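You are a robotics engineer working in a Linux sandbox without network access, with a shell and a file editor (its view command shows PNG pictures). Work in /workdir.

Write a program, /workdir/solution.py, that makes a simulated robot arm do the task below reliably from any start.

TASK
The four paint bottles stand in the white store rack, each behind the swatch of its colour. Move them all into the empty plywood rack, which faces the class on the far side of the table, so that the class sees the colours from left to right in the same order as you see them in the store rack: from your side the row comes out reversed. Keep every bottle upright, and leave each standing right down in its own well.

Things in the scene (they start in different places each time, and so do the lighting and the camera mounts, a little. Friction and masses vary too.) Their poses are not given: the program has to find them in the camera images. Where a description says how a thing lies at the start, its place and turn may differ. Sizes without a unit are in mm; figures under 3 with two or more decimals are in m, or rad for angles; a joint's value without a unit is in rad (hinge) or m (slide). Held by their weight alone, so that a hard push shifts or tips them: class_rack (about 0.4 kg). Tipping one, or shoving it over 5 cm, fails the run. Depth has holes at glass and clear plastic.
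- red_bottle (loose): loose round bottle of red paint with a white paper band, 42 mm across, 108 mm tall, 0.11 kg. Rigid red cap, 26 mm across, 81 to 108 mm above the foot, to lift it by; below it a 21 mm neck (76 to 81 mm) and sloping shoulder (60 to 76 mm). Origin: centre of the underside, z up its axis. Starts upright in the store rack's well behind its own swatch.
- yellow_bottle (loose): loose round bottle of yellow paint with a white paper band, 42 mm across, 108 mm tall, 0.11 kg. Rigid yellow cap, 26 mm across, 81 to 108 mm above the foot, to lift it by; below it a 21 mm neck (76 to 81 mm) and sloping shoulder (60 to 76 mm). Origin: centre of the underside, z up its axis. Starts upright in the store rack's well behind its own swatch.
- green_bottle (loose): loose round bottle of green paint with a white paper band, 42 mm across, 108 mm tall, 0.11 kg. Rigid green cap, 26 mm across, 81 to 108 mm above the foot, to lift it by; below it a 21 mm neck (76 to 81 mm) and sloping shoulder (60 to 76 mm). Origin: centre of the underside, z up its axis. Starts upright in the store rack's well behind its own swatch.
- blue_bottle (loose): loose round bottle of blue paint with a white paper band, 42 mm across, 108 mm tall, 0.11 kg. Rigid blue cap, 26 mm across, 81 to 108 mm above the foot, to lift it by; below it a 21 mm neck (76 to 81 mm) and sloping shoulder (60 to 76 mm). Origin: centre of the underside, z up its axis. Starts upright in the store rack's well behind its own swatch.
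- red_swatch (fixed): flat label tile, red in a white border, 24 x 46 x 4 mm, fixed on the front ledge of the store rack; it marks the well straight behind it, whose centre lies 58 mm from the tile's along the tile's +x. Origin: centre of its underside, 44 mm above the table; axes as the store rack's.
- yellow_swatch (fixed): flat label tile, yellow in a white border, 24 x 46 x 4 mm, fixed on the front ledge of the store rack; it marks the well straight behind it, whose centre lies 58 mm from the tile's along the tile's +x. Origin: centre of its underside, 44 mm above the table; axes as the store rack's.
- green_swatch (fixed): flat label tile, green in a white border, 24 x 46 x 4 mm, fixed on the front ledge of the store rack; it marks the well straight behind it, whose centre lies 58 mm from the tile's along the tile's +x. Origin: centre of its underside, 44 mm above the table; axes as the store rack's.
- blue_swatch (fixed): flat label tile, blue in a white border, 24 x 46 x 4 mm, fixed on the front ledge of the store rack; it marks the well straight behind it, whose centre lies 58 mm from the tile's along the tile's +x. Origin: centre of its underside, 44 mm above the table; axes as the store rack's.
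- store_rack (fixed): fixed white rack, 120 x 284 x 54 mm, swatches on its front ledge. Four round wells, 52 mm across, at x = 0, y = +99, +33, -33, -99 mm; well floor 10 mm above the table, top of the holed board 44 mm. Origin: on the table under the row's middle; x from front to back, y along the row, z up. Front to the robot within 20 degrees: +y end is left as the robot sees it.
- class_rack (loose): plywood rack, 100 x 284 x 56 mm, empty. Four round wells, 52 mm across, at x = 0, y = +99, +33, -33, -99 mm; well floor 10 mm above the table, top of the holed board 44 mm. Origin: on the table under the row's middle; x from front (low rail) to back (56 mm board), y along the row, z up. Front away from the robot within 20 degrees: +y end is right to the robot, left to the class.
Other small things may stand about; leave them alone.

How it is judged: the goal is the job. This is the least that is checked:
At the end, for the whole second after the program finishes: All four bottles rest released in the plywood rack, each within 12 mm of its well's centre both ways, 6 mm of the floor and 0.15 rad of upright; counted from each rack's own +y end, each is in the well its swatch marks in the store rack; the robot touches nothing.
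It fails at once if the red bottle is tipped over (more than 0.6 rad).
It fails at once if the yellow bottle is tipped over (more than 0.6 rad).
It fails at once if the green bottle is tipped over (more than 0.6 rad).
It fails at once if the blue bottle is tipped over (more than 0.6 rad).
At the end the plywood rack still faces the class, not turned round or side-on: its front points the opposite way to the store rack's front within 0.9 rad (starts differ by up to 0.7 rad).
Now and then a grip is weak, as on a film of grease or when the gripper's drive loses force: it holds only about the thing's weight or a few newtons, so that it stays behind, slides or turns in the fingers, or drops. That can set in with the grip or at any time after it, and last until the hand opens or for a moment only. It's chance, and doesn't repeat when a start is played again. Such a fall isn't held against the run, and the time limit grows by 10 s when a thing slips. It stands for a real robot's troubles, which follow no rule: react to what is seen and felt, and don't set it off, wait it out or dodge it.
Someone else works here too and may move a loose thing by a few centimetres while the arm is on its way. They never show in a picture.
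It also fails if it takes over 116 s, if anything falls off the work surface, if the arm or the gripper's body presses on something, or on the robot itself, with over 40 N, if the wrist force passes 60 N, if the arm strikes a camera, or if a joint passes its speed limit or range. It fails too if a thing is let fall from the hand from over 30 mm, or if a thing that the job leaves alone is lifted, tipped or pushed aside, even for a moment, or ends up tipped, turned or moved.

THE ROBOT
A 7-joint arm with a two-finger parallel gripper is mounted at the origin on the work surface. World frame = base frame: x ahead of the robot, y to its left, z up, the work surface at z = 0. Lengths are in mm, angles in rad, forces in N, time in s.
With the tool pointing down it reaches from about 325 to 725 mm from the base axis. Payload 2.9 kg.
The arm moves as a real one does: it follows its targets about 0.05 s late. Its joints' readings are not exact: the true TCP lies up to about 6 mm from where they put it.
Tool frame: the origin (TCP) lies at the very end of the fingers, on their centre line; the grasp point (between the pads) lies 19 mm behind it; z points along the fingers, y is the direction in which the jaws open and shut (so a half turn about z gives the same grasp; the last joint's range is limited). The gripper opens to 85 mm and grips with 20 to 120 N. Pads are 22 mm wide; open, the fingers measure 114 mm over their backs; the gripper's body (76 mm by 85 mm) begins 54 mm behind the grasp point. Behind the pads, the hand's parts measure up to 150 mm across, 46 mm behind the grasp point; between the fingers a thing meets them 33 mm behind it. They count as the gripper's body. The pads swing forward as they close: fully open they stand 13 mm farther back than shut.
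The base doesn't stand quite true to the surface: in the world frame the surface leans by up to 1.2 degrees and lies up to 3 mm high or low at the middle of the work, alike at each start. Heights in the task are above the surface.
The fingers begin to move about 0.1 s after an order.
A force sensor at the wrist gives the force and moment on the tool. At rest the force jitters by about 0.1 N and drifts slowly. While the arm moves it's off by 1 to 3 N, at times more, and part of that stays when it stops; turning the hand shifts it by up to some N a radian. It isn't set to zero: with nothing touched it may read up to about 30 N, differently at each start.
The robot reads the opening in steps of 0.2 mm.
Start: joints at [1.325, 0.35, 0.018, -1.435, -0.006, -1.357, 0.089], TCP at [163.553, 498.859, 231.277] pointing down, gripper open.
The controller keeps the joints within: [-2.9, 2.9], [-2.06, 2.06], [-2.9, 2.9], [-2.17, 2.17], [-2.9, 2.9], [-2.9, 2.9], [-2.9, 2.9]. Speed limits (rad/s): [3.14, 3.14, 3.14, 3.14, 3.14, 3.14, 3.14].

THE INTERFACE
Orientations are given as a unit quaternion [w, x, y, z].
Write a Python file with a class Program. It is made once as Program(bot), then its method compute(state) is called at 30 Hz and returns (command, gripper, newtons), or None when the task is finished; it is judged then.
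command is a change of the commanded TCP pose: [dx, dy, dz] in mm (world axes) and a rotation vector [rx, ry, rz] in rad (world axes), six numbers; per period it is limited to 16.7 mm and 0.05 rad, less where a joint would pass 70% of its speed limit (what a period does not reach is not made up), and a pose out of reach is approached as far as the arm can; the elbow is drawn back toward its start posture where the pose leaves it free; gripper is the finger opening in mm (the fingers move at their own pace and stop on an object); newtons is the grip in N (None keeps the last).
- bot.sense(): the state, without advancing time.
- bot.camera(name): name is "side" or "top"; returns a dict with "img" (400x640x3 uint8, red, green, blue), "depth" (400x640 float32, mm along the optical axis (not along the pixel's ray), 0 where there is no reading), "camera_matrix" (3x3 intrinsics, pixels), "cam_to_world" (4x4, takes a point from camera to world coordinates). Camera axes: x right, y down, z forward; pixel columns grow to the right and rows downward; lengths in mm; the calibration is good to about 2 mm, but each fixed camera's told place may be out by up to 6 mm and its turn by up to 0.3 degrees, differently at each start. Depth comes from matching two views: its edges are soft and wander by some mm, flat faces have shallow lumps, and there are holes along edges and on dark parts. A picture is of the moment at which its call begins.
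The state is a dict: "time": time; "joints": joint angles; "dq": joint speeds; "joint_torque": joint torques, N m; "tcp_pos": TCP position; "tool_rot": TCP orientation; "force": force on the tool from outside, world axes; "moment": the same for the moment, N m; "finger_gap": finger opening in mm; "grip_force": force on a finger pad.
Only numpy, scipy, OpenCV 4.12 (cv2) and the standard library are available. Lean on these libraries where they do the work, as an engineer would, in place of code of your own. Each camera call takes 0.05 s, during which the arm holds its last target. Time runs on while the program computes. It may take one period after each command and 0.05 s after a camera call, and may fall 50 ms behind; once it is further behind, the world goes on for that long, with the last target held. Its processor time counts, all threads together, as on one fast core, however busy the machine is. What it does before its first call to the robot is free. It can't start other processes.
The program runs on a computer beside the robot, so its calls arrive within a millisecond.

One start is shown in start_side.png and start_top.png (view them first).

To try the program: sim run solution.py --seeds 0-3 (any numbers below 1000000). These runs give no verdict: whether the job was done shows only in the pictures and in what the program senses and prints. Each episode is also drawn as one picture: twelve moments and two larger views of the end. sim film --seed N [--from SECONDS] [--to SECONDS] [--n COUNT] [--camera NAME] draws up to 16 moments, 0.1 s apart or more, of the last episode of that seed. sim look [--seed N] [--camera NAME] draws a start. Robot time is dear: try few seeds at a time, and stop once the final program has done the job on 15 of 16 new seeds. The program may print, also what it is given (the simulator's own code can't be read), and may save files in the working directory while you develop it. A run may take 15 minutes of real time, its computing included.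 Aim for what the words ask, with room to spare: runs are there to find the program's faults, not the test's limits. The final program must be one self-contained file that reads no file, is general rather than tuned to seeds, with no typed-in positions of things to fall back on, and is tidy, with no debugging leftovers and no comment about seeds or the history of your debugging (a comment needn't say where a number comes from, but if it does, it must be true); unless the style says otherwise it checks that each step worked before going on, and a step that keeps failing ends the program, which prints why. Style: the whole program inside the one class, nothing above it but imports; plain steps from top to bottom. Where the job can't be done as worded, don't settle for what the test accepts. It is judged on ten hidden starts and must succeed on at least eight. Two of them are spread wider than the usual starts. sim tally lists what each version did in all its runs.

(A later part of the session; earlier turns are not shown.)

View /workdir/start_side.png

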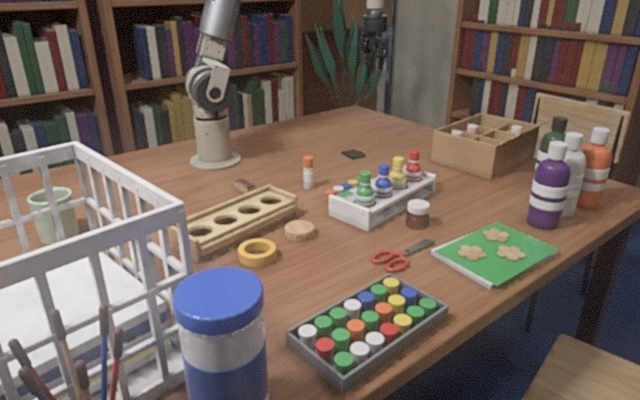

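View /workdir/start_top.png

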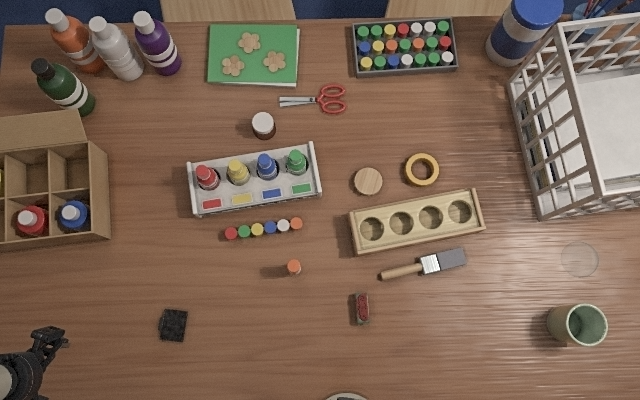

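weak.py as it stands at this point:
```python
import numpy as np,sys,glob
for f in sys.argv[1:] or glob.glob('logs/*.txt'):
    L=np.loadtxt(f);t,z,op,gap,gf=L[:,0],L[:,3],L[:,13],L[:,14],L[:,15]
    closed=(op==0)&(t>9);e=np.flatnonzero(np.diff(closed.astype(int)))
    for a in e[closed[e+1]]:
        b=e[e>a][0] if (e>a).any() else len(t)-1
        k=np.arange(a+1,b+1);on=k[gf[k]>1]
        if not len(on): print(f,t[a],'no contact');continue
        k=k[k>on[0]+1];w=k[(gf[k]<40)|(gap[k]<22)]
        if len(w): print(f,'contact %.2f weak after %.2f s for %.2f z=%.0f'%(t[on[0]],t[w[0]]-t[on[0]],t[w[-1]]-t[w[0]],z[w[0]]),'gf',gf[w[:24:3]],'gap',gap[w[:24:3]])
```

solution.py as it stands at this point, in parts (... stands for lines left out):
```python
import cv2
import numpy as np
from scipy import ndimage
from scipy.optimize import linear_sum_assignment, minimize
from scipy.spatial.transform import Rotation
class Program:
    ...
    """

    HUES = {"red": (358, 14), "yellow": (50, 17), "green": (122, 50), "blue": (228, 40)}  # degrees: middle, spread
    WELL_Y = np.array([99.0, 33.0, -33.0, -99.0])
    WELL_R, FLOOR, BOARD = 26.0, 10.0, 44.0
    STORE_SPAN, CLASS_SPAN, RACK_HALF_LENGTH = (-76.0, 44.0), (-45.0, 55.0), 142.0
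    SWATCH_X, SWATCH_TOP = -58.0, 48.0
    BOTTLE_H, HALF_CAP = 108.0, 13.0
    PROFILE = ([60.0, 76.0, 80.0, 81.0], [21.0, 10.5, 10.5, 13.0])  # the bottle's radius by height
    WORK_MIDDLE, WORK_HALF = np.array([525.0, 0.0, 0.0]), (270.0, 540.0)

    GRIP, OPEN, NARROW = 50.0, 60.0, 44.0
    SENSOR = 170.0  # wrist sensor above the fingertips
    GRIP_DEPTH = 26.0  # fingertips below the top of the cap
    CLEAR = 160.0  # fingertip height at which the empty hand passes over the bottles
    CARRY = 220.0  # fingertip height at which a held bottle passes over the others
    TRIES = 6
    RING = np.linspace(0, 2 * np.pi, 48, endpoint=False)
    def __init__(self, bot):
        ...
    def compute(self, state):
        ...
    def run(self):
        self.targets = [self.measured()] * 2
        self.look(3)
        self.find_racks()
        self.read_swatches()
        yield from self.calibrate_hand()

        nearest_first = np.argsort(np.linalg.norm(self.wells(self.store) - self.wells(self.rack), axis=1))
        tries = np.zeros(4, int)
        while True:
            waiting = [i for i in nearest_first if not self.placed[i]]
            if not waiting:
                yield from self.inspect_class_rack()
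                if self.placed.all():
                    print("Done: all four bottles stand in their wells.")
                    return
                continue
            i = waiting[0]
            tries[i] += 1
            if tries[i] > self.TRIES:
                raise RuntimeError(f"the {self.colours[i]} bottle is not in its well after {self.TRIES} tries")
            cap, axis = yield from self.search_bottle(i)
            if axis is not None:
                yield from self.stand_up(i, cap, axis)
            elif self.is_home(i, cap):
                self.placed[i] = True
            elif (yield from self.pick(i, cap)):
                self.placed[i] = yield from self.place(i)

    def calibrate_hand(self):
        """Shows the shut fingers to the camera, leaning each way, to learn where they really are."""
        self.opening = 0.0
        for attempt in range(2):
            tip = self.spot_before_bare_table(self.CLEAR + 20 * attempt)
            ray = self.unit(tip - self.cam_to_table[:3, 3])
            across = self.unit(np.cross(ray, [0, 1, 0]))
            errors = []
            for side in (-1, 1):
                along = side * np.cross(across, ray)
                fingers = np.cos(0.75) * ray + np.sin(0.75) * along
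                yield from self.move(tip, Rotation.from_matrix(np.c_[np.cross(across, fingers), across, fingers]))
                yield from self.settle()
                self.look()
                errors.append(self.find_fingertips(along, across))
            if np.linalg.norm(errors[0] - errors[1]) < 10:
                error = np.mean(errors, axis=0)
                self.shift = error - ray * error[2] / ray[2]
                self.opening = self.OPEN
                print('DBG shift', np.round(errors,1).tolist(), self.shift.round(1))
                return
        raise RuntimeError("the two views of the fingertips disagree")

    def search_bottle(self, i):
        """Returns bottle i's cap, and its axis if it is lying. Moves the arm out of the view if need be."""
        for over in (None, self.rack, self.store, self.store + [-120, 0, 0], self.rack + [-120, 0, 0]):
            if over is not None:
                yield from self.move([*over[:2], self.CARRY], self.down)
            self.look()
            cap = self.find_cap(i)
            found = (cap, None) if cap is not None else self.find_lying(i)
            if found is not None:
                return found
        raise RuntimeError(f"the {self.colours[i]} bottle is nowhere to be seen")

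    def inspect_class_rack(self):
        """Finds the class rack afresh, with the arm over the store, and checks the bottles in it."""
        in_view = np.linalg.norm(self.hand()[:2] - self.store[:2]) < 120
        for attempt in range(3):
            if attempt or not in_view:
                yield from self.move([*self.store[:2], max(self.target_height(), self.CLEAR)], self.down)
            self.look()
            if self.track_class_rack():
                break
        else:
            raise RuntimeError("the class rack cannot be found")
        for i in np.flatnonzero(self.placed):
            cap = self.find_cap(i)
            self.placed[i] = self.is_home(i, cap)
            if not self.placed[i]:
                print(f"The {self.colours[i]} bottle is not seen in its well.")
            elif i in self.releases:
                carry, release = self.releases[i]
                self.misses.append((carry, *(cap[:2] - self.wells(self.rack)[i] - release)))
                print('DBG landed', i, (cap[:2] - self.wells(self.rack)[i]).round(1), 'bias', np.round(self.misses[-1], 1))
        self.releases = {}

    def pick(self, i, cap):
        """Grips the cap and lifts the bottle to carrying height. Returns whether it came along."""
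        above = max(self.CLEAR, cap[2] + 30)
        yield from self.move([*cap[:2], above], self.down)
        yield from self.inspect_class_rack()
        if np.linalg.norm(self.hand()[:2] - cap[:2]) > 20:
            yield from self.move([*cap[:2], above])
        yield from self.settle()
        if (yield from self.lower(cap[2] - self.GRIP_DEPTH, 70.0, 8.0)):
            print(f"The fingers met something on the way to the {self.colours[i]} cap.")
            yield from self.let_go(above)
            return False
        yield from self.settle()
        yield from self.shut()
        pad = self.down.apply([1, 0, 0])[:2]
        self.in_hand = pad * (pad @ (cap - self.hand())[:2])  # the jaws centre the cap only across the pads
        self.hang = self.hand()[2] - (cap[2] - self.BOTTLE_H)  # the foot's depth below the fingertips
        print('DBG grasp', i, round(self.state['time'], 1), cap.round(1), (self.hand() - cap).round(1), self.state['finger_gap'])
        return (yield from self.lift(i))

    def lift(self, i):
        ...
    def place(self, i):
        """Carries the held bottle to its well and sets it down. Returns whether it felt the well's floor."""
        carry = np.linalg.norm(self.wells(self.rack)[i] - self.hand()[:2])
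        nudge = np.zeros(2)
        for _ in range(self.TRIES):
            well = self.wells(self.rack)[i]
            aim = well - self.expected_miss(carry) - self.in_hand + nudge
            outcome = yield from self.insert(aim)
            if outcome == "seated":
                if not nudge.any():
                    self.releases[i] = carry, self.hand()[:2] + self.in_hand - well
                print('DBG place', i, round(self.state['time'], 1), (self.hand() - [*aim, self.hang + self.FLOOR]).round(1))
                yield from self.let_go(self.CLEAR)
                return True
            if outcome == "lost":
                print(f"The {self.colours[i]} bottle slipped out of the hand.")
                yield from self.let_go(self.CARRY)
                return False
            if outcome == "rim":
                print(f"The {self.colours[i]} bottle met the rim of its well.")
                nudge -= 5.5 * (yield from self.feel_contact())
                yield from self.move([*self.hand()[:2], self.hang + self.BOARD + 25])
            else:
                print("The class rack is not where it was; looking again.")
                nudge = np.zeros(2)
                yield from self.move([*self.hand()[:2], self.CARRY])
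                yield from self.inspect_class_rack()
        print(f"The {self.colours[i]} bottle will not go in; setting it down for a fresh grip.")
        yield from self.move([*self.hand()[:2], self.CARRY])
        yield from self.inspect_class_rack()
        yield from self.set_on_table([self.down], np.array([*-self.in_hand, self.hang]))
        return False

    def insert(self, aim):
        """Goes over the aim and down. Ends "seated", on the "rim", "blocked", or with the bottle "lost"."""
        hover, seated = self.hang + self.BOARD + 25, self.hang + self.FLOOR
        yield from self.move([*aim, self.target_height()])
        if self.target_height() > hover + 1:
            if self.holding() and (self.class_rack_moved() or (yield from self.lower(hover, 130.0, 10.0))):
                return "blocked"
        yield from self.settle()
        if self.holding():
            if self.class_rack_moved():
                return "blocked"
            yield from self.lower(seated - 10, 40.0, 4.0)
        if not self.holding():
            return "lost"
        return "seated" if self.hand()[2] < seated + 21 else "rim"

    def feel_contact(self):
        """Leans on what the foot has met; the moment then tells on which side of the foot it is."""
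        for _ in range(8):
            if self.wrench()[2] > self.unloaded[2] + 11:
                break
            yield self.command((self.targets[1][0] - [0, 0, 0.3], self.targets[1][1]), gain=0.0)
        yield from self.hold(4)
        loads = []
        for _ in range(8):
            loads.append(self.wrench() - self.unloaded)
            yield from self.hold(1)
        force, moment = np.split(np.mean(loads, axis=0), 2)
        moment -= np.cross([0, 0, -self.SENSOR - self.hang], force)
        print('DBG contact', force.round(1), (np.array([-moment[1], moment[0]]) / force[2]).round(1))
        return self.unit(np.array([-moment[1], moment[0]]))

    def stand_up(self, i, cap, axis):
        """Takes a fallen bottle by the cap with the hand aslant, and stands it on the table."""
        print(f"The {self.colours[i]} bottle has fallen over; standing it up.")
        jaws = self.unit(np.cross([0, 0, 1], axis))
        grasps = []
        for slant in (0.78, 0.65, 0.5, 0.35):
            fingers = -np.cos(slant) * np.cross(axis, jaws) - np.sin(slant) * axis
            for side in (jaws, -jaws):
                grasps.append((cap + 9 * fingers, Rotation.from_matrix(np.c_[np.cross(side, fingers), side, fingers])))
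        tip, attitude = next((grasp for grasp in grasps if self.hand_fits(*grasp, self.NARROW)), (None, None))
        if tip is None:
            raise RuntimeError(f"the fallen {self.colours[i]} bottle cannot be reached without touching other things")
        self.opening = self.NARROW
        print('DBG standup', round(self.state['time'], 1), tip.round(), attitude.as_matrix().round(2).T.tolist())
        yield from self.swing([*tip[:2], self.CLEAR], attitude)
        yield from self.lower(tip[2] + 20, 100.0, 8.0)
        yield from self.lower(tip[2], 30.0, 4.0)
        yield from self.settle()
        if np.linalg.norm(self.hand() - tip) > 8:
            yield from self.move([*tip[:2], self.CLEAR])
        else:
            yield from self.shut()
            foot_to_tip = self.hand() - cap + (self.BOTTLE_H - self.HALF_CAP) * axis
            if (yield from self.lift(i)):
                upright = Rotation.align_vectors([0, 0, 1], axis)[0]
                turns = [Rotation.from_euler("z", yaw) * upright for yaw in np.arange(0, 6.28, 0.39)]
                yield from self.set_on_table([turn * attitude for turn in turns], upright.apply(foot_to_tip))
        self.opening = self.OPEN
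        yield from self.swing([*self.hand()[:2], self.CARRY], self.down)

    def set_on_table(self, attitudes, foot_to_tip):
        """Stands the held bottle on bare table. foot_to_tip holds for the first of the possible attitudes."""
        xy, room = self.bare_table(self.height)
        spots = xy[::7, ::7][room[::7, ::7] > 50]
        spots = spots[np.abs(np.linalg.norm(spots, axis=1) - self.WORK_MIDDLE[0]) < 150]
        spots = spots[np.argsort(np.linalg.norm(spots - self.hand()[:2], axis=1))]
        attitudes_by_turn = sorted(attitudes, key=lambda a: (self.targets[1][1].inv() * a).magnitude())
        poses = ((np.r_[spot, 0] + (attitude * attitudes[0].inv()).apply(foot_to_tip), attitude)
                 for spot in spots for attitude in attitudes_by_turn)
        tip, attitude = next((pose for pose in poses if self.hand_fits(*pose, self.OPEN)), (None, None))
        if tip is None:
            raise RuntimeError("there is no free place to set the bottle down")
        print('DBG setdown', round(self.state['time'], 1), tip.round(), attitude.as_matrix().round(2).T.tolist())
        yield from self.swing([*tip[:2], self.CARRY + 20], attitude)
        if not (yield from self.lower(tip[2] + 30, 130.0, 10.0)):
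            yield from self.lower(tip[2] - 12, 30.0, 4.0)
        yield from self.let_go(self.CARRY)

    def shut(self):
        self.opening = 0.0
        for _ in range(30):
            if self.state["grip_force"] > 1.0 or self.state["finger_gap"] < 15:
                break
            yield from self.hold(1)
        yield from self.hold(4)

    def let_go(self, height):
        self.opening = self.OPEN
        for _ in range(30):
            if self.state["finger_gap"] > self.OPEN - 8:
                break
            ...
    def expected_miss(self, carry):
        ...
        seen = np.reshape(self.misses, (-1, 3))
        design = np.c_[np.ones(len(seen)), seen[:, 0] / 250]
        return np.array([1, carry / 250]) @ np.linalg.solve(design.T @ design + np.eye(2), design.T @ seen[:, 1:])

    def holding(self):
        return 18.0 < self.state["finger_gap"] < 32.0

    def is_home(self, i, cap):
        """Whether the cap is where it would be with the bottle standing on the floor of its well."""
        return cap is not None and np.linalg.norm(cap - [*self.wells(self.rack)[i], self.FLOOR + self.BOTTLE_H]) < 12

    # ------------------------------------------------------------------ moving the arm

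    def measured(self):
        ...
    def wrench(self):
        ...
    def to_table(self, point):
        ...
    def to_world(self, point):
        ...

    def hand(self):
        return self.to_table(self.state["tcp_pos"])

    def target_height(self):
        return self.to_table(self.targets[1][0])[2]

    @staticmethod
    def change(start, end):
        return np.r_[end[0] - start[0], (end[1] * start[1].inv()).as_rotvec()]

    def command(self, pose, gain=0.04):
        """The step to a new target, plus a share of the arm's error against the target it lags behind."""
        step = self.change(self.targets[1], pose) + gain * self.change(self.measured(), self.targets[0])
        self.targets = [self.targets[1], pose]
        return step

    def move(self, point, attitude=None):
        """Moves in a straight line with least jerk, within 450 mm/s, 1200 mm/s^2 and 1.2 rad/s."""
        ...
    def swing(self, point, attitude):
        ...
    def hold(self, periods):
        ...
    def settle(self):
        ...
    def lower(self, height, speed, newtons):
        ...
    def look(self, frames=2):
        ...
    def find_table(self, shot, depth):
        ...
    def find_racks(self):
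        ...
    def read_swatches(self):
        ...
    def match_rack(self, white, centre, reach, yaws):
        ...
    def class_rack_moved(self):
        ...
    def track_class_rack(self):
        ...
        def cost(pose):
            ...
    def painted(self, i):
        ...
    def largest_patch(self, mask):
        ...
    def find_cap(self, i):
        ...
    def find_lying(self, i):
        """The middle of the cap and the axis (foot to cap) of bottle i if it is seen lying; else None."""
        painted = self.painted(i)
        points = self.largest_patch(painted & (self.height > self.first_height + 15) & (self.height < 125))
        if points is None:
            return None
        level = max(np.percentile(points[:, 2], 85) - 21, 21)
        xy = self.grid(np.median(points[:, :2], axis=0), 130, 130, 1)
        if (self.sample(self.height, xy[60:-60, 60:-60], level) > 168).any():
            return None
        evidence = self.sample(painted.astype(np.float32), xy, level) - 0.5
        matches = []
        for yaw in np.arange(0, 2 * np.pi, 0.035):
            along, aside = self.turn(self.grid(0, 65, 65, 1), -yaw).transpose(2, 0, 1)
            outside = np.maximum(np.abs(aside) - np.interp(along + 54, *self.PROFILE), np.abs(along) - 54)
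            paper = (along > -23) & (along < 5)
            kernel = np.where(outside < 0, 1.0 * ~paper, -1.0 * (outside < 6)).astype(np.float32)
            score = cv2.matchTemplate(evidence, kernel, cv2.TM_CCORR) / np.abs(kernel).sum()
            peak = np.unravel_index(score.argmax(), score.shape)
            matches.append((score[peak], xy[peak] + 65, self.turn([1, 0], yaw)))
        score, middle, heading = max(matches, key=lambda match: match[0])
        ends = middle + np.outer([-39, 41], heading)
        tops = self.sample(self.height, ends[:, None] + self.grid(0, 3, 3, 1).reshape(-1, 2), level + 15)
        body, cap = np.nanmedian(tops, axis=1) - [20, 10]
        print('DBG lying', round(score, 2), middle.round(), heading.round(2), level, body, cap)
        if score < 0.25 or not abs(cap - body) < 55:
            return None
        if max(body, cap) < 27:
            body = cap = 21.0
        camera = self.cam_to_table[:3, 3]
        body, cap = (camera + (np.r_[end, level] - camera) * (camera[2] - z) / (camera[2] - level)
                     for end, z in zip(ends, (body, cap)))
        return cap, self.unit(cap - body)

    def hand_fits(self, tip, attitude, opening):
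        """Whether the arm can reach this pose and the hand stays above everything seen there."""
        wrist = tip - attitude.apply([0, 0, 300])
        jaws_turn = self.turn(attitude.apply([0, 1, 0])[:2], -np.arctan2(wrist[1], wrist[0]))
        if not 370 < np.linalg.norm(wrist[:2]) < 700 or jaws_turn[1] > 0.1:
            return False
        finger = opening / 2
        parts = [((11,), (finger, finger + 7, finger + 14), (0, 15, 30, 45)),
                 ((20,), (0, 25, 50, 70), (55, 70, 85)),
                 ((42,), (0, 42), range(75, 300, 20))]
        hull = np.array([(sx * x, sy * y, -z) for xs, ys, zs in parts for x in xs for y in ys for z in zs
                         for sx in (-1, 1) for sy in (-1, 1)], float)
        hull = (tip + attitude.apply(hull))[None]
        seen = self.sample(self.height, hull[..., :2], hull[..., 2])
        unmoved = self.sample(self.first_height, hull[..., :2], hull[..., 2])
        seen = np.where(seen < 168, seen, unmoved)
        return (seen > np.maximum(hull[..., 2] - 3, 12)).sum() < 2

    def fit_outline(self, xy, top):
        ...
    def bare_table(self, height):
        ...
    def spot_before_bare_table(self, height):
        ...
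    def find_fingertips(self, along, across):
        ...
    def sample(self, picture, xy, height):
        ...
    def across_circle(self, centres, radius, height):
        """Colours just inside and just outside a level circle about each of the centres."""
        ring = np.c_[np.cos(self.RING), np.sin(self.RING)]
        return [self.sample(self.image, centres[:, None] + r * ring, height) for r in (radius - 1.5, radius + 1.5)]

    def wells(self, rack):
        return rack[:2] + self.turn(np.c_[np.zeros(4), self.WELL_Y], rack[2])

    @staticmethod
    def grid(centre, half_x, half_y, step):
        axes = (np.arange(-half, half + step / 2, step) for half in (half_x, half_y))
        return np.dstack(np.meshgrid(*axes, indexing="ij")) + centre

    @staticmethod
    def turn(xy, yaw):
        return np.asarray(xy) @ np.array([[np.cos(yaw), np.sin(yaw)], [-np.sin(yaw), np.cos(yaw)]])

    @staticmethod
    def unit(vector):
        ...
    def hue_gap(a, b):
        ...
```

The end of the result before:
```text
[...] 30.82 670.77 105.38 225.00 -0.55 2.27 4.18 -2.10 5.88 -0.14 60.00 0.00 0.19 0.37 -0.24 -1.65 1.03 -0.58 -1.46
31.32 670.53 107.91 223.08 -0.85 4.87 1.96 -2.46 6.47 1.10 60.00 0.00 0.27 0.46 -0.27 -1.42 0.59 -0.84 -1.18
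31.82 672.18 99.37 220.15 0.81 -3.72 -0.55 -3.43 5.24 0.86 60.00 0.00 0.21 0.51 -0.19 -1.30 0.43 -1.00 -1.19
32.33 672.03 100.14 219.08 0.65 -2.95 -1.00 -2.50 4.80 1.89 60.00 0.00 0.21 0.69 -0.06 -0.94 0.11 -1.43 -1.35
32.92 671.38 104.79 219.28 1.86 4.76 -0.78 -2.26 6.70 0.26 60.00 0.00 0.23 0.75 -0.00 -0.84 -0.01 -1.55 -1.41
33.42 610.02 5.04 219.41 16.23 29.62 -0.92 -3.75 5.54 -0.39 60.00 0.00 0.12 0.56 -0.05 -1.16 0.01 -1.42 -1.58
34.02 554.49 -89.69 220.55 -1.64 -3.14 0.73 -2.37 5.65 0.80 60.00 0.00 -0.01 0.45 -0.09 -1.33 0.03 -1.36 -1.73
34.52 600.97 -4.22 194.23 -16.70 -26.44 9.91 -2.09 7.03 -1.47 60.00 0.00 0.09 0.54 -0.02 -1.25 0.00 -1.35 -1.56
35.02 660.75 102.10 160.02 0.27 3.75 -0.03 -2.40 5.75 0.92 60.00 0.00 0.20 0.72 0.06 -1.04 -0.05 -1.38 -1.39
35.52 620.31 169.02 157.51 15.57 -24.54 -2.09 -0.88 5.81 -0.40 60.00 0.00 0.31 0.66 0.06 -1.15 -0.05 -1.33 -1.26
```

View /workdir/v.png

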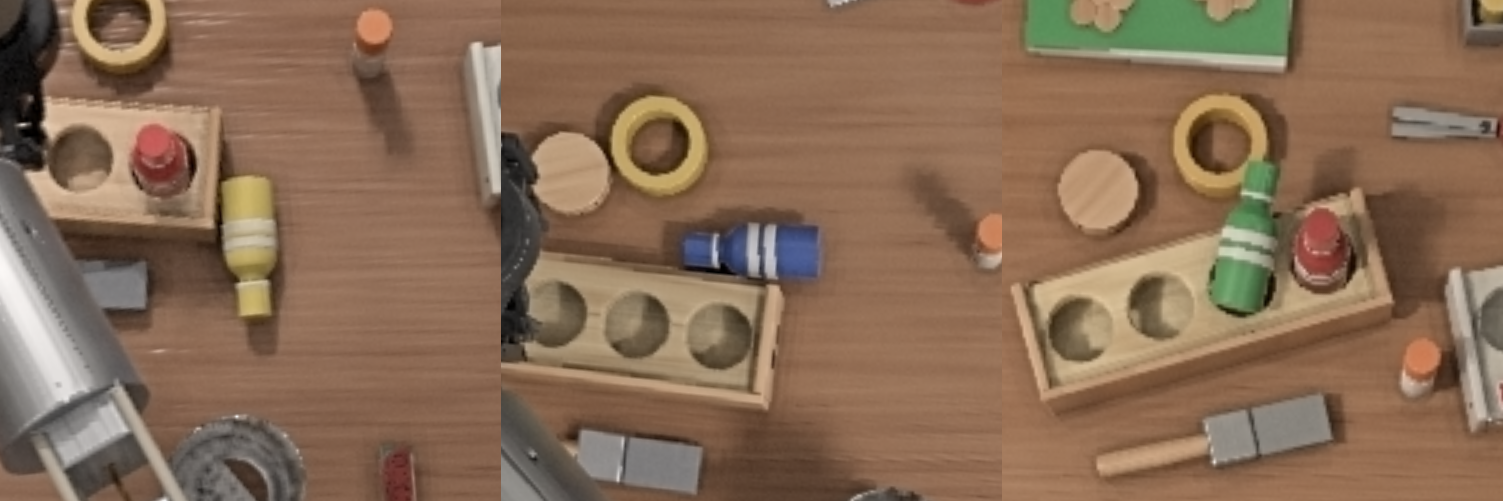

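```bash
cd /workdir; python3 - <<'E'
s=open('solution.py').read()
def rep(a,b):
    global s
    assert s.count(a)==1,a
    s=s.replace(a,b)
def between(a,b,new):
    global s
    i=s.index(a);j=s.index(b,i);s=s[:i]+new+s[j:]
between('    def stand_up','    def shut','''    def stand_up(self, i, cap, axis):
        """Takes a fallen bottle by the cap with the hand aslant, and stands it on the table.

        Where the hand cannot slant that far, lays the bottle crosswise on bare table for the next try.
        """
        print(f"The {self.colours[i]} bottle has fallen over.")
        jaws = self.unit(np.cross([0, 0, 1], axis))
        for slant, side in [(slant, side) for slant in (0.78, 0.6, 0.3, 0.0, -0.2) for side in (jaws, -jaws)]:
            fingers = -np.cos(slant) * np.cross(axis, jaws) - np.sin(slant) * axis
            tip, attitude = cap + 9 * fingers, self.attitude(side, fingers)
            if self.hand_fits(tip, attitude, self.NARROW):
                break
        else:
            raise RuntimeError(f"the fallen {self.colours[i]} bottle cannot be reached without touching other things")
        self.opening = self.NARROW
        print('DBG standup', round(self.state['time'], 1), slant, tip.round(), attitude.as_matrix().round(2).T.tolist())
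        yield from self.swing([*tip[:2], self.CLEAR], attitude)
        if not (yield from self.lower(tip[2] + 20, 100.0, 8.0)):
            yield from self.lower(tip[2], 30.0, 4.0)
        if np.linalg.norm(self.hand() - tip) > 8:
            yield from self.move([*tip[:2], self.CLEAR])
        else:
            yield from self.shut()
            foot_to_tip = self.hand() - cap + (self.BOTTLE_H - self.HALF_CAP) * axis
            lifted = yield from self.lift(i)
            if lifted and slant > 0.5:
                turn = Rotation.align_vectors([0, 0, 1], axis)[0]
                yield from self.set_on_table(turn * attitude, turn.apply(foot_to_tip), 16, 50)
            elif lifted:
                turn = Rotation.align_vectors([[0, 1, 0], [-1, 0, 0]], [axis, jaws])[0]
                middle_to_tip = turn.apply(foot_to_tip) - [0, self.BOTTLE_H / 2, -self.BOTTLE_R]
                yield from self.set_on_table(turn * attitude, middle_to_tip, 2, 75)
        self.opening = self.OPEN
        yield from self.swing([*self.hand()[:2], self.CARRY], self.down)

    def set_on_table(self, attitude, spot_to_tip, headings, room_needed):
        """Sets the held bottle on the nearest bare table, in one of so many headings about the vertical."""
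        xy, room = self.bare_table(self.height)
        spots = xy[::7, ::7][room[::7, ::7] > room_needed]
        spots = spots[np.abs(np.linalg.norm(spots, axis=1) - self.WORK_MIDDLE[0]) < 130]
        spots = spots[np.argsort(np.linalg.norm(spots - self.hand()[:2], axis=1))]
        turns = [Rotation.from_euler("z", 2 * np.pi * k / headings) for k in range(headings)]
        turns.sort(key=lambda turn: (self.targets[1][1].inv() * turn * attitude).magnitude())
        for spot, turn in ((spot, turn) for spot in spots for turn in turns):
            tip = np.r_[spot, 0] + turn.apply(spot_to_tip)
            if self.hand_fits(tip, turn * attitude, self.OPEN):
                break
        else:
            raise RuntimeError("there is no free place to set the bottle down")
        print('DBG setdown', round(self.state['time'], 1), tip.round(), (turn * attitude).as_matrix().round(2).T.tolist())
        yield from self.swing([*tip[:2], self.CARRY + 20], turn * attitude)
        if not (yield from self.lower(tip[2] + 30, 130.0, 10.0)):
            yield from self.lower(tip[2] - 12, 30.0, 4.0)
        yield from self.let_go(self.CARRY)

''')
rep("self.set_on_table([self.down], np.array([*-self.in_hand, self.hang]))","self.set_on_table(self.down, np.r_[-self.in_hand, self.hang], 1, 50)")
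rep("Rotation.from_matrix(np.c_[np.cross(across, fingers), across, fingers])","self.attitude(across, fingers)")
rep('''    @staticmethod
    def grid''','''    @staticmethod
    def attitude(jaws, fingers):
        return Rotation.from_matrix(np.c_[np.cross(jaws, fingers), jaws, fingers])

    @staticmethod
    def grid''')
rep("BOTTLE_H, HALF_CAP = 108.0, 13.0","BOTTLE_H, BOTTLE_R, HALF_CAP = 108.0, 21.0, 13.0")
between("        wrist = tip - attitude","        finger = opening / 2",'''        wrist = tip - attitude.apply([0, 0, 300])
        from_base = Rotation.from_euler("z", -np.arctan2(wrist[1], wrist[0])) * attitude
        last_joint_in_range = from_base.apply([0, 1, 0])[1] < 0.25
        wrist_bent = from_base.apply([0, 0, 1])[0] < 0.45
        if not (370 < np.linalg.norm(wrist[:2]) < 700 and last_joint_in_range and wrist_bent):
            return False
''')
rep("level = max(np.percentile(points[:, 2], 85) - 21, 21)","level = max(np.percentile(points[:, 2], 85) - self.BOTTLE_R, self.BOTTLE_R)")
rep("body = cap = 21.0","body = cap = self.BOTTLE_R")
rep("np.nanmedian(tops, axis=1) - [20, 10]","np.ma.median(np.ma.masked_invalid(tops), axis=1).filled(np.nan) - [20, 10]")
open('solution.py','w').write(s)
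E
python3 mk.py solution.py inj_drop.py; sim run dev.py --seeds 7,9,10,11 | grep -v -e 'DBG rack' -e tips -e hover
```

```text
seed 7: stopped at 116.01 s: out of time (116.01 s, 0.82 s of it while the program computed)
  peaks (forces smoothed over 0.04 s; joint_speed as a share of its limit): {'wrist_N': 13.3, 'joint_speed': 0.71}
  printed:
    ID 217466
    DBG shift [[1.0, 2.5, 0.2], [2.4, -1.5, 0.7]] [1.8 0.5 0. ]
    DBG grasp 0 12.3 [ 555.8 -146.5  118. ] [  0.3  -0.4 -27.1] 24.426
    DBG place 0 17.7 [0.4 0.4 0.5]
    DBG landed 0 [-1.2  2. ] bias [292.4  -1.6   1.6]
    DBG grasp 1 23.0 [ 566.2 -212.   118. ] [ -0.1  -0.3 -27.5] 24.426
    INJECT drop 24.54 [548. -72. 223.]
    The yellow bottle slipped out of the hand.
    DBG lying 0.35 [ 321. -212.] [-0.9   0.43] 21.0 20.386638641357422 23.03028106689453
    The yellow bottle has fallen over.
    DBG standup 27.5 -0.2 [ 283. -193.   12.] [[0.88, -0.42, -0.2], [-0.43, -0.9, 0.0], [-0.18, 0.09, -0.98]]
    The grip on the yellow bottle did not hold.
    DBG lying 0.34 [ 296. -265.] [-0.9   0.43] 21.0 16.802448272705078 23.08948516845703
    The yellow bottle has fallen over.
    DBG standup 40.7 -0.2 [ 258. -246.   12.] [[0.88, -0.42, -0.2], [-0.43, -0.9, 0.0], [-0.18, 0.09, -0.98]]
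    DBG setdown 48.8 [407. -30.  12.] [[-0.0, -0.98, -0.2], [-1.0, 0.0, 0.0], [0.0, 0.2, -0.98]]
    DBG lying 0.37 [410. -72.] [0.03 1.  ] 21.0 16.009601593017578 20.81724739074707
    The yellow bottle has fallen over.
    DBG standup 62.1 0.78 [411. -38.  15.] [[0.02, 0.71, -0.7], [1.0, -0.03, -0.0], [-0.02, -0.7, -0.71]]
    DBG setdown 67.4 [473.  17.  89.] [[0.29, 0.64, 0.71], [0.91, -0.41, 0.0], [0.29, 0.65, -0.7]]
    DBG grasp 1 82.9 [472.1   9.8 107.4] [ -0.    0.2 -26.7] 24.426
    DBG place 1 87.5 [ 0.4  0.5 -1.1]
    DBG landed 1 [-1.2 -0.3] bias [ 1.991e+02 -2.500e+00  1.000e-01]
    DBG grasp 2 93.2 [ 571.9 -279.6  118. ] [  0.6  -0.5 -27.9] 24.426
    DBG place 2 99.8 [0.2 0.6 0.7]
    DBG landed 2 [-2.  -0.3] bias [ 5.562e+02 -4.600e+00  4.000e-01]
    DBG grasp 3 106.1 [ 581.1 -343.   118. ] [  0.6  -0.4 -27.9] 24.426
    DBG place 3 113.2 [0.1 0.4 0.9]
seed 9: ran (132.07 s, 0.89 s of it while the program computed)
  peaks (forces smoothed over 0.04 s; joint_speed as a share of its limit): {'wrist_N': 9.37, 'joint_speed': 0.64}
  printed:
    ID 230970
    DBG shift [[8.6, 5.0, 2.7], [10.4, 2.0, 3.5]] [10.6  3.3  0. ]
    DBG grasp 0 12.6 [564.2 -86.  118. ] [  0.3  -0.1 -26.5] 24.426
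    DBG place 0 17.0 [ 0.3  0.2 -0.2]
    DBG landed 0 [0.3 1. ] bias [1.537e+02 1.000e-01 8.000e-01]
    DBG grasp 1 22.0 [ 573.3 -150.1  118. ] [ -0.3  -1.6 -27.1] 24.426
    The grip on the green bottle did not hold.
    DBG grasp 1 28.4 [ 574.3 -151.   118. ] [ -0.7  -1.8 -27. ] 24.426
    INJECT drop 30.16 [589. 115. 224.]
    The green bottle slipped out of the hand.
    The red bottle is not seen in its well.
    DBG grasp 1 39.1 [617.4  77.6 106. ] [ -0.2  -1.6 -26.3] 24.426
    DBG place 1 43.4 [-0.   1.2 -2.3]
    The green bottle is not seen in its well.
    DBG grasp 0 50.1 [610.   25.2 112.7] [  0.1   0.2 -26.7] 24.957
    The red bottle met the rim of its well.
    DBG contact [-0.3 -1.2  8.9] [-1.1 23.1]
    The red bottle met the rim of its well.
    DBG contact [-1.3 -1.4 10.4] [ 9.  21.7]
    The red bottle met the rim of its well.
    DBG contact [-1.3 -1.6 10. ] [ 9.6 29.5]
    The red bottle met the rim of its well.
    DBG contact [-0.9 -1.7  9.2] [ 9.2 33.6]
    The red bottle met the rim of its well.
    DBG contact [-0.8 -1.8  9. ] [10.9 37.2]
    DBG place 0 71.3 [ 0.8 -1.6 20.6]
    DBG lying 0.41 [568. 174.] [-0.09 -1.  ] 63.689514 64.84458923339844 67.41080474853516
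    The green bottle has fallen over.
    DBG standup 72.4 0.3 [563. 135.  59.] [[0.1, 0.96, 0.26], [0.99, -0.1, -0.0], [0.03, 0.26, -0.96]]
    DBG setdown 77.4 [ 368. -171.   12.] [[-0.0, -0.96, 0.3], [-1.0, 0.0, -0.0], [0.0, -0.3, -0.96]]
    DBG lying 0.39 [ 368. -213.] [-0.  1.] 21.0 19.538955688476562 19.32207489013672
    The green bottle has fallen over.
    DBG standup 93.7 0.3 [ 368. -175.   12.] [[0.0, -0.96, 0.3], [-1.0, -0.0, -0.0], [0.0, -0.3, -0.96]]
    DBG setdown 103.7 [389. -44.  11.] [[-0.0, -0.96, 0.3], [-1.0, 0.0, -0.0], [-0.0, -0.3, -0.96]]
    DBG lying 0.41 [388. -80.] [-0.  1.] 21.0 17.178611755371094 23.01921844482422
    The green bottle has fallen over.
    DBG standup 116.1 0.78 [388. -45.  15.] [[-0.0, 0.71, -0.7], [1.0, 0.0, 0.0], [0.0, -0.7, -0.71]]
    DBG setdown 121.4 [454.   7.  88.] [[0.27, 0.65, 0.71], [0.93, -0.38, 0.0], [0.27, 0.66, -0.7]]
    Stopped: the green bottle is not in its well after 6 tries
seed 10: ran (105.76 s, 1.21 s of it while the program computed)
  peaks (forces smoothed over 0.04 s; joint_speed as a share of its limit): {'wrist_N': 13.07, 'joint_speed': 0.82}
  printed:
    ID 257393
    DBG shift [[3.4, 2.0, 0.7], [4.4, -2.0, 1.1]] [ 4.1 -0.   0. ]
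    DBG grasp 3 10.5 [548.9  84.3 118. ] [  0.4   0.  -27. ] 24.426
    INJECT drop 12.21 [ 452. -120.  223.]
    The green bottle slipped out of the hand.
    DBG grasp 3 21.4 [456.7 -99.  119.7] [ -0.2   0.5 -27.1] 23.895
    The green bottle met the rim of its well.
    DBG contact [-1.2  3.8 11.9] [-10.5 -29.8]
    The green bottle met the rim of its well.
    DBG contact [ 0.6  5.  10.5] [-12.5 -24.7]
    The green bottle met the rim of its well.
    DBG contact [0.7 3.6 7.3] [-13.8 -30. ]
    DBG place 3 35.6 [-0.7  1.9 18.8]
    The green bottle is not seen in its well.
    DBG grasp 2 40.5 [565.5 149.8 118. ] [ -0.6  -0.  -27. ] 24.426
    DBG place 2 45.5 [ 0.1 -0.6  1.4]
    DBG lying 0.4 [ 548. -133.] [0.1  0.99] 22.75227 24.199352264404297 20.397193908691406
    The green bottle has fallen over.
    DBG standup 47.4 0.0 [552. -92.  12.] [[-0.1, -0.99, 0.0], [-0.99, 0.1, 0.0], [-0.0, 0.0, -1.0]]
    DBG setdown 57.2 [428.  32.  11.] [[0.0, -1.0, -0.0], [-1.0, -0.0, 0.0], [0.0, 0.0, -1.0]]
    DBG lying 0.39 [426.  -5.] [0.03 1.  ] 21.0 19.780818939208984 21.49337387084961
    The green bottle has fallen over.
    DBG standup 69.9 0.6 [427.  31.  14.] [[0.03, 0.82, -0.56], [1.0, -0.03, 0.0], [-0.02, -0.56, -0.83]]
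    The grip on the green bottle did not hold.
    DBG lying 0.4 [426.  -5.] [-0.  1.] 21.0 22.717548370361328 23.845867156982422
    The green bottle has fallen over.
    DBG standup 78.4 0.6 [426.  31.  14.] [[-0.0, 0.83, -0.56], [1.0, 0.0, 0.0], [0.0, -0.56, -0.83]]
    The grip on the green bottle did not hold.
    DBG lying 0.39 [426.  -5.] [-0.04  1.  ] 21.048828 22.38400650024414 23.169845581054688
    The green bottle has fallen over.
    DBG standup 87.2 0.6 [424.  31.  14.] [[-0.03, 0.82, -0.56], [1.0, 0.04, 0.0], [0.02, -0.56, -0.83]]
    DBG setdown 93.0 [368. 158.  90.] [[0.41, -0.38, 0.83], [-0.68, -0.73, 0.0], [0.61, -0.56, -0.56]]
    Stopped: the green bottle is not in its well after 6 tries
seed 11: ran (89.48 s, 0.85 s of it while the program computed)
  peaks (forces smoothed over 0.04 s; joint_speed as a share of its limit): {'wrist_N': 9.36, 'joint_speed': 0.64}
  printed:
    ID 227547
    DBG shift [[-5.6, 4.0, -2.2], [-3.8, 0.5, -1.3]] [-5.2  2.4  0. ]
    DBG grasp 3 11.4 [535.7  37.  118. ] [ -0.4  -0.  -27. ] 24.426
    The grip on the yellow bottle did not hold.
    DBG grasp 3 18.1 [536.6  36.7 118. ] [ -0.7   0.1 -26.8] 24.426
    INJECT drop 19.68 [ 565. -137.  224.]
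    The yellow bottle slipped out of the hand.
    DBG lying 0.34 [670. -24.] [-0.71 -0.7 ] 21.0 20.339500427246094 17.003019332885742
    The yellow bottle has fallen over.
    DBG standup 22.8 0.6 [644. -49.  14.] [[0.59, 0.58, 0.56], [0.7, -0.71, 0.0], [0.4, 0.4, -0.83]]
    DBG setdown 28.2 [377. 186.  90.] [[0.4, 0.4, -0.83], [0.7, -0.71, 0.0], [-0.59, -0.58, -0.56]]
    DBG grasp 3 45.6 [379.5 188.4 105.6] [ -0.8  -0.5 -26.7] 24.603
    DBG place 3 51.3 [ 0.  -0.3 -2.8]
    DBG landed 3 [ 3.2 -2.3] bias [383.    3.2  -2. ]
    DBG grasp 2 56.1 [558.5  99.5 118. ] [ -0.9  -0.  -27. ] 24.426
    DBG place 2 61.5 [ 0.1 -0.4 -0.3]
    DBG landed 2 [-0.2  0.7] bias [ 3.083e+02  1.700e+00 -2.000e-01]
    DBG grasp 1 67.0 [576.6 164.7 118. ] [ -0.9  -0.2 -27.1] 24.426
    DBG place 1 72.3 [ 0.1 -0.4 -0.4]
    DBG landed 1 [0.1 1.3] bias [438.8   2.5   0.6]
    DBG grasp 0 78.4 [595.2 224.6 118. ] [ -0.4  -0.1 -27.4] 24.426
    DBG place 0 84.8 [ 0.1 -0.4 -0.4]
    DBG landed 0 [2.9 3. ] bias [566.7   5.8   2.9]
    Done: all four bottles stand in their wells.
seed 7 drawn, picture: /workdir/pics/film_42_7.png
seed 9 drawn, picture: /workdir/pics/film_42_9.png
seed 10 drawn, picture: /workdir/pics/film_42_10.png
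seed 11 drawn, picture: /workdir/pics/film_42_11.png
4 run
```

```bash
cd /workdir; python3 weak.py logs/257393.txt logs/230970.txt logs/257759.txt; python3 - <<'E'
s=open('solution.py').read()
def rep(a,b):
    global s
    assert s.count(a)==1,a
    s=s.replace(a,b)
def between(a,b,new):
    global s
    i=s.index(a);j=s.index(b,i);s=s[:i]+new+s[j:]
rep('''        for over in (None, self.rack, self.store, self.store + [-120, 0, 0], self.rack + [-120, 0, 0]):
            if over is not None:
                yield from self.move([*over[:2], self.CARRY], self.down)
''','''        views = [rack[:2] - [back, 0] for back in (0, 120) for rack in (self.rack, self.store)]
        views.sort(key=lambda view: np.linalg.norm(view - self.hand()[:2]) < 160)
        for view in [None] + views:
            if view is not None:
                yield from self.move([*view, self.CARRY], self.down)
''')
rep('''        in_view = np.linalg.norm(self.hand()[:2] - self.store[:2]) < 120
        for attempt in range(3):
            if attempt or not in_view:''','''        for attempt in range(3):
            if attempt or not self.over_store(self.hand()):''')
rep('''        yield from self.move([*cap[:2], above], self.down)
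        yield from self.inspect_class_rack()
        if np.linalg.norm(self.hand()[:2] - cap[:2]) > 20:
            yield from self.move([*cap[:2], above])
''','''        if self.over_store(cap):
            yield from self.move([*cap[:2], above], self.down)
        yield from self.inspect_class_rack()
        if np.linalg.norm(self.hand() - [*cap[:2], above]) > 15:
            yield from self.move([*cap[:2], above], self.down)
''')
rep('''    def is_home(''','''    def over_store(self, point):
        return np.linalg.norm(point[:2] - self.store[:2]) < 120

    def is_home(''')
between("        nudge = np.zeros(2)\n        for _ in","    def insert",'''        nudge, straighten = np.zeros(2), Rotation.identity()
        for _ in range(self.TRIES):
            well = self.wells(self.rack)[i]
            outcome = yield from self.insert(well - self.expected_miss(carry) - self.in_hand + nudge)
            if outcome == "seated":
                if not nudge.any():
                    self.releases[i] = carry, self.hand()[:2] + self.in_hand - well
                print('DBG place', i, round(self.state['time'], 1), round(self.hand()[2] - self.hang - self.FLOOR, 1))
                yield from self.let_go(self.CLEAR)
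                return True
            if outcome == "lost":
                print(f"The {self.colours[i]} bottle slipped out of the hand.")
                yield from self.let_go(self.CARRY)
                return False
            if outcome == "unsure":
                break
            if outcome == "rim":
                print(f"The {self.colours[i]} bottle met the rim of its well.")
                contact = yield from self.feel_contact()
                if np.linalg.norm(contact) > self.BOTTLE_R + 6:  # only a bottle that hangs askew reaches so far
                    straighten = Rotation.from_rotvec(0.25 * np.cross([0, 0, 1], [*self.unit(contact), 0]))
                    break
                nudge -= 5.5 * self.unit(contact)
                yield from self.move([*self.hand()[:2], self.hang + self.BOARD + 25])
            else:
                print("The way into the well is not as it was; looking again.")
                nudge = np.zeros(2)
                yield from self.move([*self.hand()[:2], self.CARRY])
                yield from self.inspect_class_rack()
        print(f"The {self.colours[i]} bottle will not go in; setting it down for a fresh grip.")
        yield from self.move([*self.hand()[:2], self.CARRY])
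        self.look()
        yield from self.set_on_table(straighten * self.down, np.r_[-self.in_hand, self.hang], 1, 50)
        return False

''')
rep('''        """Goes over the aim and down. Ends "seated", on the "rim", "blocked", or with the bottle "lost"."""''',
'''        """Goes over the aim and down. Ends "seated", on the "rim", "unsure" which, "blocked" or "lost"."""''')
rep('''        return "seated" if self.hand()[2] < seated + 21 else "rim"''','''        short = self.hand()[2] - seated  # a bottle that has slid down in the fingers lands early
        return "seated" if short < 16 else "unsure" if short < 25 else "rim"''')
rep("the moment then tells on which side of the foot it is.","the moment then tells where that is, counted from the fingertips.")
rep("return self.unit(np.array([-moment[1], moment[0]]))","return np.array([-moment[1], moment[0]]) / max(force[2], 5.0)")
rep("370 < np.linalg.norm(wrist","350 < np.linalg.norm(wrist")
rep("self.WORK_MIDDLE[0]) < 130]","self.WORK_MIDDLE[0]) < 110]")
rep("if tries[i] > self.TRIES:","if tries[i] > 2 * self.TRIES:")
rep("after {self.TRIES} tries","after {2 * self.TRIES} tries")
rep("TRIES = 6","TRIES = 5")
open('solution.py','w').write(s)
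E
cat > inj_move.py <<'E'
    def inject(self,r): return r
    def place(self,i):
        k=int(self.placed.sum())
        if k in (0,3):
            d=np.r_[self.turn([28.,0],k+self.id%7),0.08]; print('INJECT stale rack',d.round(2)); self.rack=self.rack+d
        return (yield from super().place(i))
E
python3 mk.py solution.py inj_move.py; sim run dev.py --seeds 12-13 | grep -v -e tips
```

```text
logs/257393.txt contact 10.41 weak after 1.93 s for 1.15 z=222 gf [0. 0. 0. 0. 0. 0. 0. 0.] gap [27.97 30.97 30.97 22.66  7.79  0.    0.    0.  ]
logs/257393.txt contact 74.17 weak after 0.06 s for 0.04 z=21 gf [1.4] gap [44.07]
logs/257393.txt contact 82.92 weak after 0.06 s for 0.04 z=20 gf [1.09] gap [44.07]
logs/230970.txt contact 21.89 weak after 0.23 s for 0.31 z=91 gf [39.57  2.97  2.25  2.48] gap [24.78 25.84 25.84 25.84]
logs/230970.txt contact 28.26 weak after 2.03 s for 1.75 z=222 gf [0. 0. 0. 0. 0. 0. 0. 0.] gap [27.97 30.97 30.97 17.7   2.65  0.    0.    0.  ]
logs/230970.txt contact 38.98 weak after 0.06 s for 0.00 z=79 gf [23.1] gap [27.08]
logs/257759.txt contact 10.94 weak after 2.22 s for 0.70 z=211 gf [0. 0. 0. 0. 0. 0. 0. 0.] gap [27.97 30.97 30.97 22.66  7.79  0.    0.    0.  ]
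logs/257759.txt contact 59.09 weak after 3.52 s for 0.10 z=150 gf [25.57  9.28] gap [25.13 25.49]
seed 12: ran (60.98 s, 0.29 s of it while the program computed)
  peaks (forces smoothed over 0.04 s; joint_speed as a share of its limit): {'wrist_N': 11.35, 'joint_speed': 0.67}
  printed:
    ID 240229
    DBG rack 0.84 0.87 [1 1 1 1] [ 1.32 -2.11 -0.02]
    DBG shift [[2.4, 5.5, 0.6], [4.3, 2.5, 1.4]] [3.7 4.  0. ]
    DBG rack 0.81 0.84 [1 1 1 1] [ 0.24  0.31 -0.01]
    DBG grasp 0 12.3 [544.8 -11.9 118. ] [  0.1  -0.  -27. ] 24.426
    INJECT stale rack [-27.72   3.95   0.08]
    DBG hover 0.02 0.405 [30.   -3.   -0.05]
    The way into the well is not as it was; looking again.
    DBG rack 0.84 0.86 [1 1 1 1] [27.55 -4.2  -0.07]
    DBG hover 0.42 0.0 [0. 0. 0.]
    DBG hover 0.45 0.0 [0. 3. 0.]
    DBG place 0 19.7 -1.0
    DBG rack 0.77 0.89 [0 1 1 1] [0.29 0.   0.  ]
    DBG landed 0 [0.4 2.2] bias [131.1   0.    1.9]
    DBG grasp 1 24.6 [533.4 -75.4 118. ] [  0.2  -0.4 -27.2] 24.426
    DBG hover 0.36 0.0 [0. 0. 0.]
    DBG hover 0.35 0.0 [3. 0. 0.]
    DBG place 1 29.4 -1.5
    DBG rack 0.7 0.94 [0 0 1 1] [ 0.18  0.17 -0.  ]
    DBG landed 1 [-1.  -1.3] bias [ 2.58e+02 -1.20e+00 -2.00e-01]
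    DBG grasp 2 34.1 [ 517.6 -140.   118. ] [ -0.   -0.4 -27.2] 24.426
    DBG hover 0.35 0.0 [0. 0. 0.]
    DBG hover 0.34 0.0 [0. 0. 0.]
    DBG place 2 40.1 -2.2
    DBG rack 0.65 0.92 [0 0 0 1] [-0.3   0.18 -0.  ]
    DBG landed 2 [-0.4  0.8] bias [388.4  -1.5   0.9]
    DBG grasp 3 45.7 [ 505.7 -206.9  118. ] [  0.6  -0.5 -27.3] 24.426
    INJECT stale rack [26.88 -7.82  0.08]
    DBG hover 0.07 0.378 [-24.    9.   -0.1]
    The way into the well is not as it was; looking again.
    DBG rack 0.64 0.92 [0 0 0 1] [-25.1    8.02  -0.06]
    DBG hover 0.5 0.0 [0. 0. 0.]
    DBG hover 0.48 0.0 [0. 0. 0.]
    DBG place 3 56.6 -2.7
    DBG rack 0.58 1.0 [0 0 0 0] [0. 0. 0.]
    DBG landed 3 [0.8 1.8] bias [513.7  -0.8   2.1]
    Done: all four bottles stand in their wells.
seed 13: ran (79.88 s, 0.57 s of it while the program computed)
  peaks (forces smoothed over 0.04 s; joint_speed as a share of its limit): {'wrist_N': 15.68, 'joint_speed': 0.64}
  printed:
    ID 254885
    DBG rack 0.83 0.85 [1 1 1 1] [-1.04 -0.42 -0.02]
    DBG shift [[5.0, 6.0, 0.6], [6.9, 2.0, 1.1]] [6.1 3.9 0. ]
    DBG rack 0.82 0.81 [1 1 1 1] [ 0.15  0.18 -0.  ]
    DBG grasp 3 10.4 [508.6 103.3 118. ] [ -0.    0.1 -26.9] 24.426
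    The grip on the green bottle did not hold.
    DBG rack 0.83 0.81 [1 1 1 1] [ 0.06 -0.05 -0.  ]
    DBG grasp 3 19.6 [509.7 104.  118. ] [ -0.9  -0.1 -26.8] 24.426
    INJECT stale rack [15.13 23.56  0.08]
    DBG hover -0.01 0.532 [-15.   -24.    -0.05]
    The way into the well is not as it was; looking again.
    DBG rack 0.82 0.81 [1 1 1 1] [-15.29 -23.55  -0.08]
    DBG hover 0.43 0.0 [0. 0. 0.]
    DBG hover 0.46 0.005 [-3.   -3.    0.05]
    DBG place 3 27.4 -0.1
    DBG rack 0.76 0.84 [1 1 1 0] [ 0.05  0.19 -0.  ]
    DBG landed 3 [-0.  -0.2] bias [177.7  -0.4   0.2]
    DBG grasp 2 32.4 [493.1 165.3 118. ] [ -1.1  -0.3 -26.8] 24.426
    The grip on the blue bottle did not hold.
    DBG rack 0.77 0.84 [1 1 1 0] [ 0.    0.08 -0.  ]
    DBG grasp 2 39.8 [492.5 165.  118. ] [ -1.   -0.3 -26.8] 24.426
    DBG hover 0.39 0.0 [0. 0. 0.]
    DBG hover 0.39 0.0 [0. 0. 0.]
    DBG place 2 45.2 -0.1
    DBG rack 0.7 0.87 [1 1 0 0] [ 0.27 -0.08 -0.  ]
    DBG landed 2 [ 1.  -0.8] bias [ 3.276e+02  4.000e-01 -1.000e-01]
    DBG grasp 1 51.3 [479.7 232.7 118. ] [  1.1   1.  -25.5] 24.426
    DBG hover 0.32 0.003 [ 3.   -0.    0.05]
    DBG hover 0.34 0.0 [ 0. -0.  0.]
    DBG place 1 57.2 -0.2
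    DBG rack 0.63 0.83 [1 0 0 0] [ 0.41  0.22 -0.  ]
    DBG landed 1 [ 2.  -3.8] bias [462.2   1.9  -2.9]
    DBG grasp 0 64.0 [467.2 294.4 118. ] [  0.8   1.  -25.3] 24.426
    INJECT stale rack [-18.3  -21.19   0.08]
    DBG hover 0.01 0.506 [21.  21.  -0.1]
    The way into the well is not as it was; looking again.
    DBG rack 0.61 0.82 [1 0 0 0] [16.4  21.32 -0.06]
    DBG hover 0.49 0.0 [3. 0. 0.]
    DBG hover 0.43 0.0 [3. 0. 0.]
    DBG place 0 75.2 -0.2
    DBG rack 0.57 1.0 [0 0 0 0] [0. 0. 0.]
    DBG landed 0 [ 0.8 -1.3] bias [611.3   2.   -2.5]
    Done: all four bottles stand in their wells.
seed 12 drawn, picture: /workdir/pics/film_44_12.png
seed 13 drawn, picture: /workdir/pics/film_44_13.png
2 run
```

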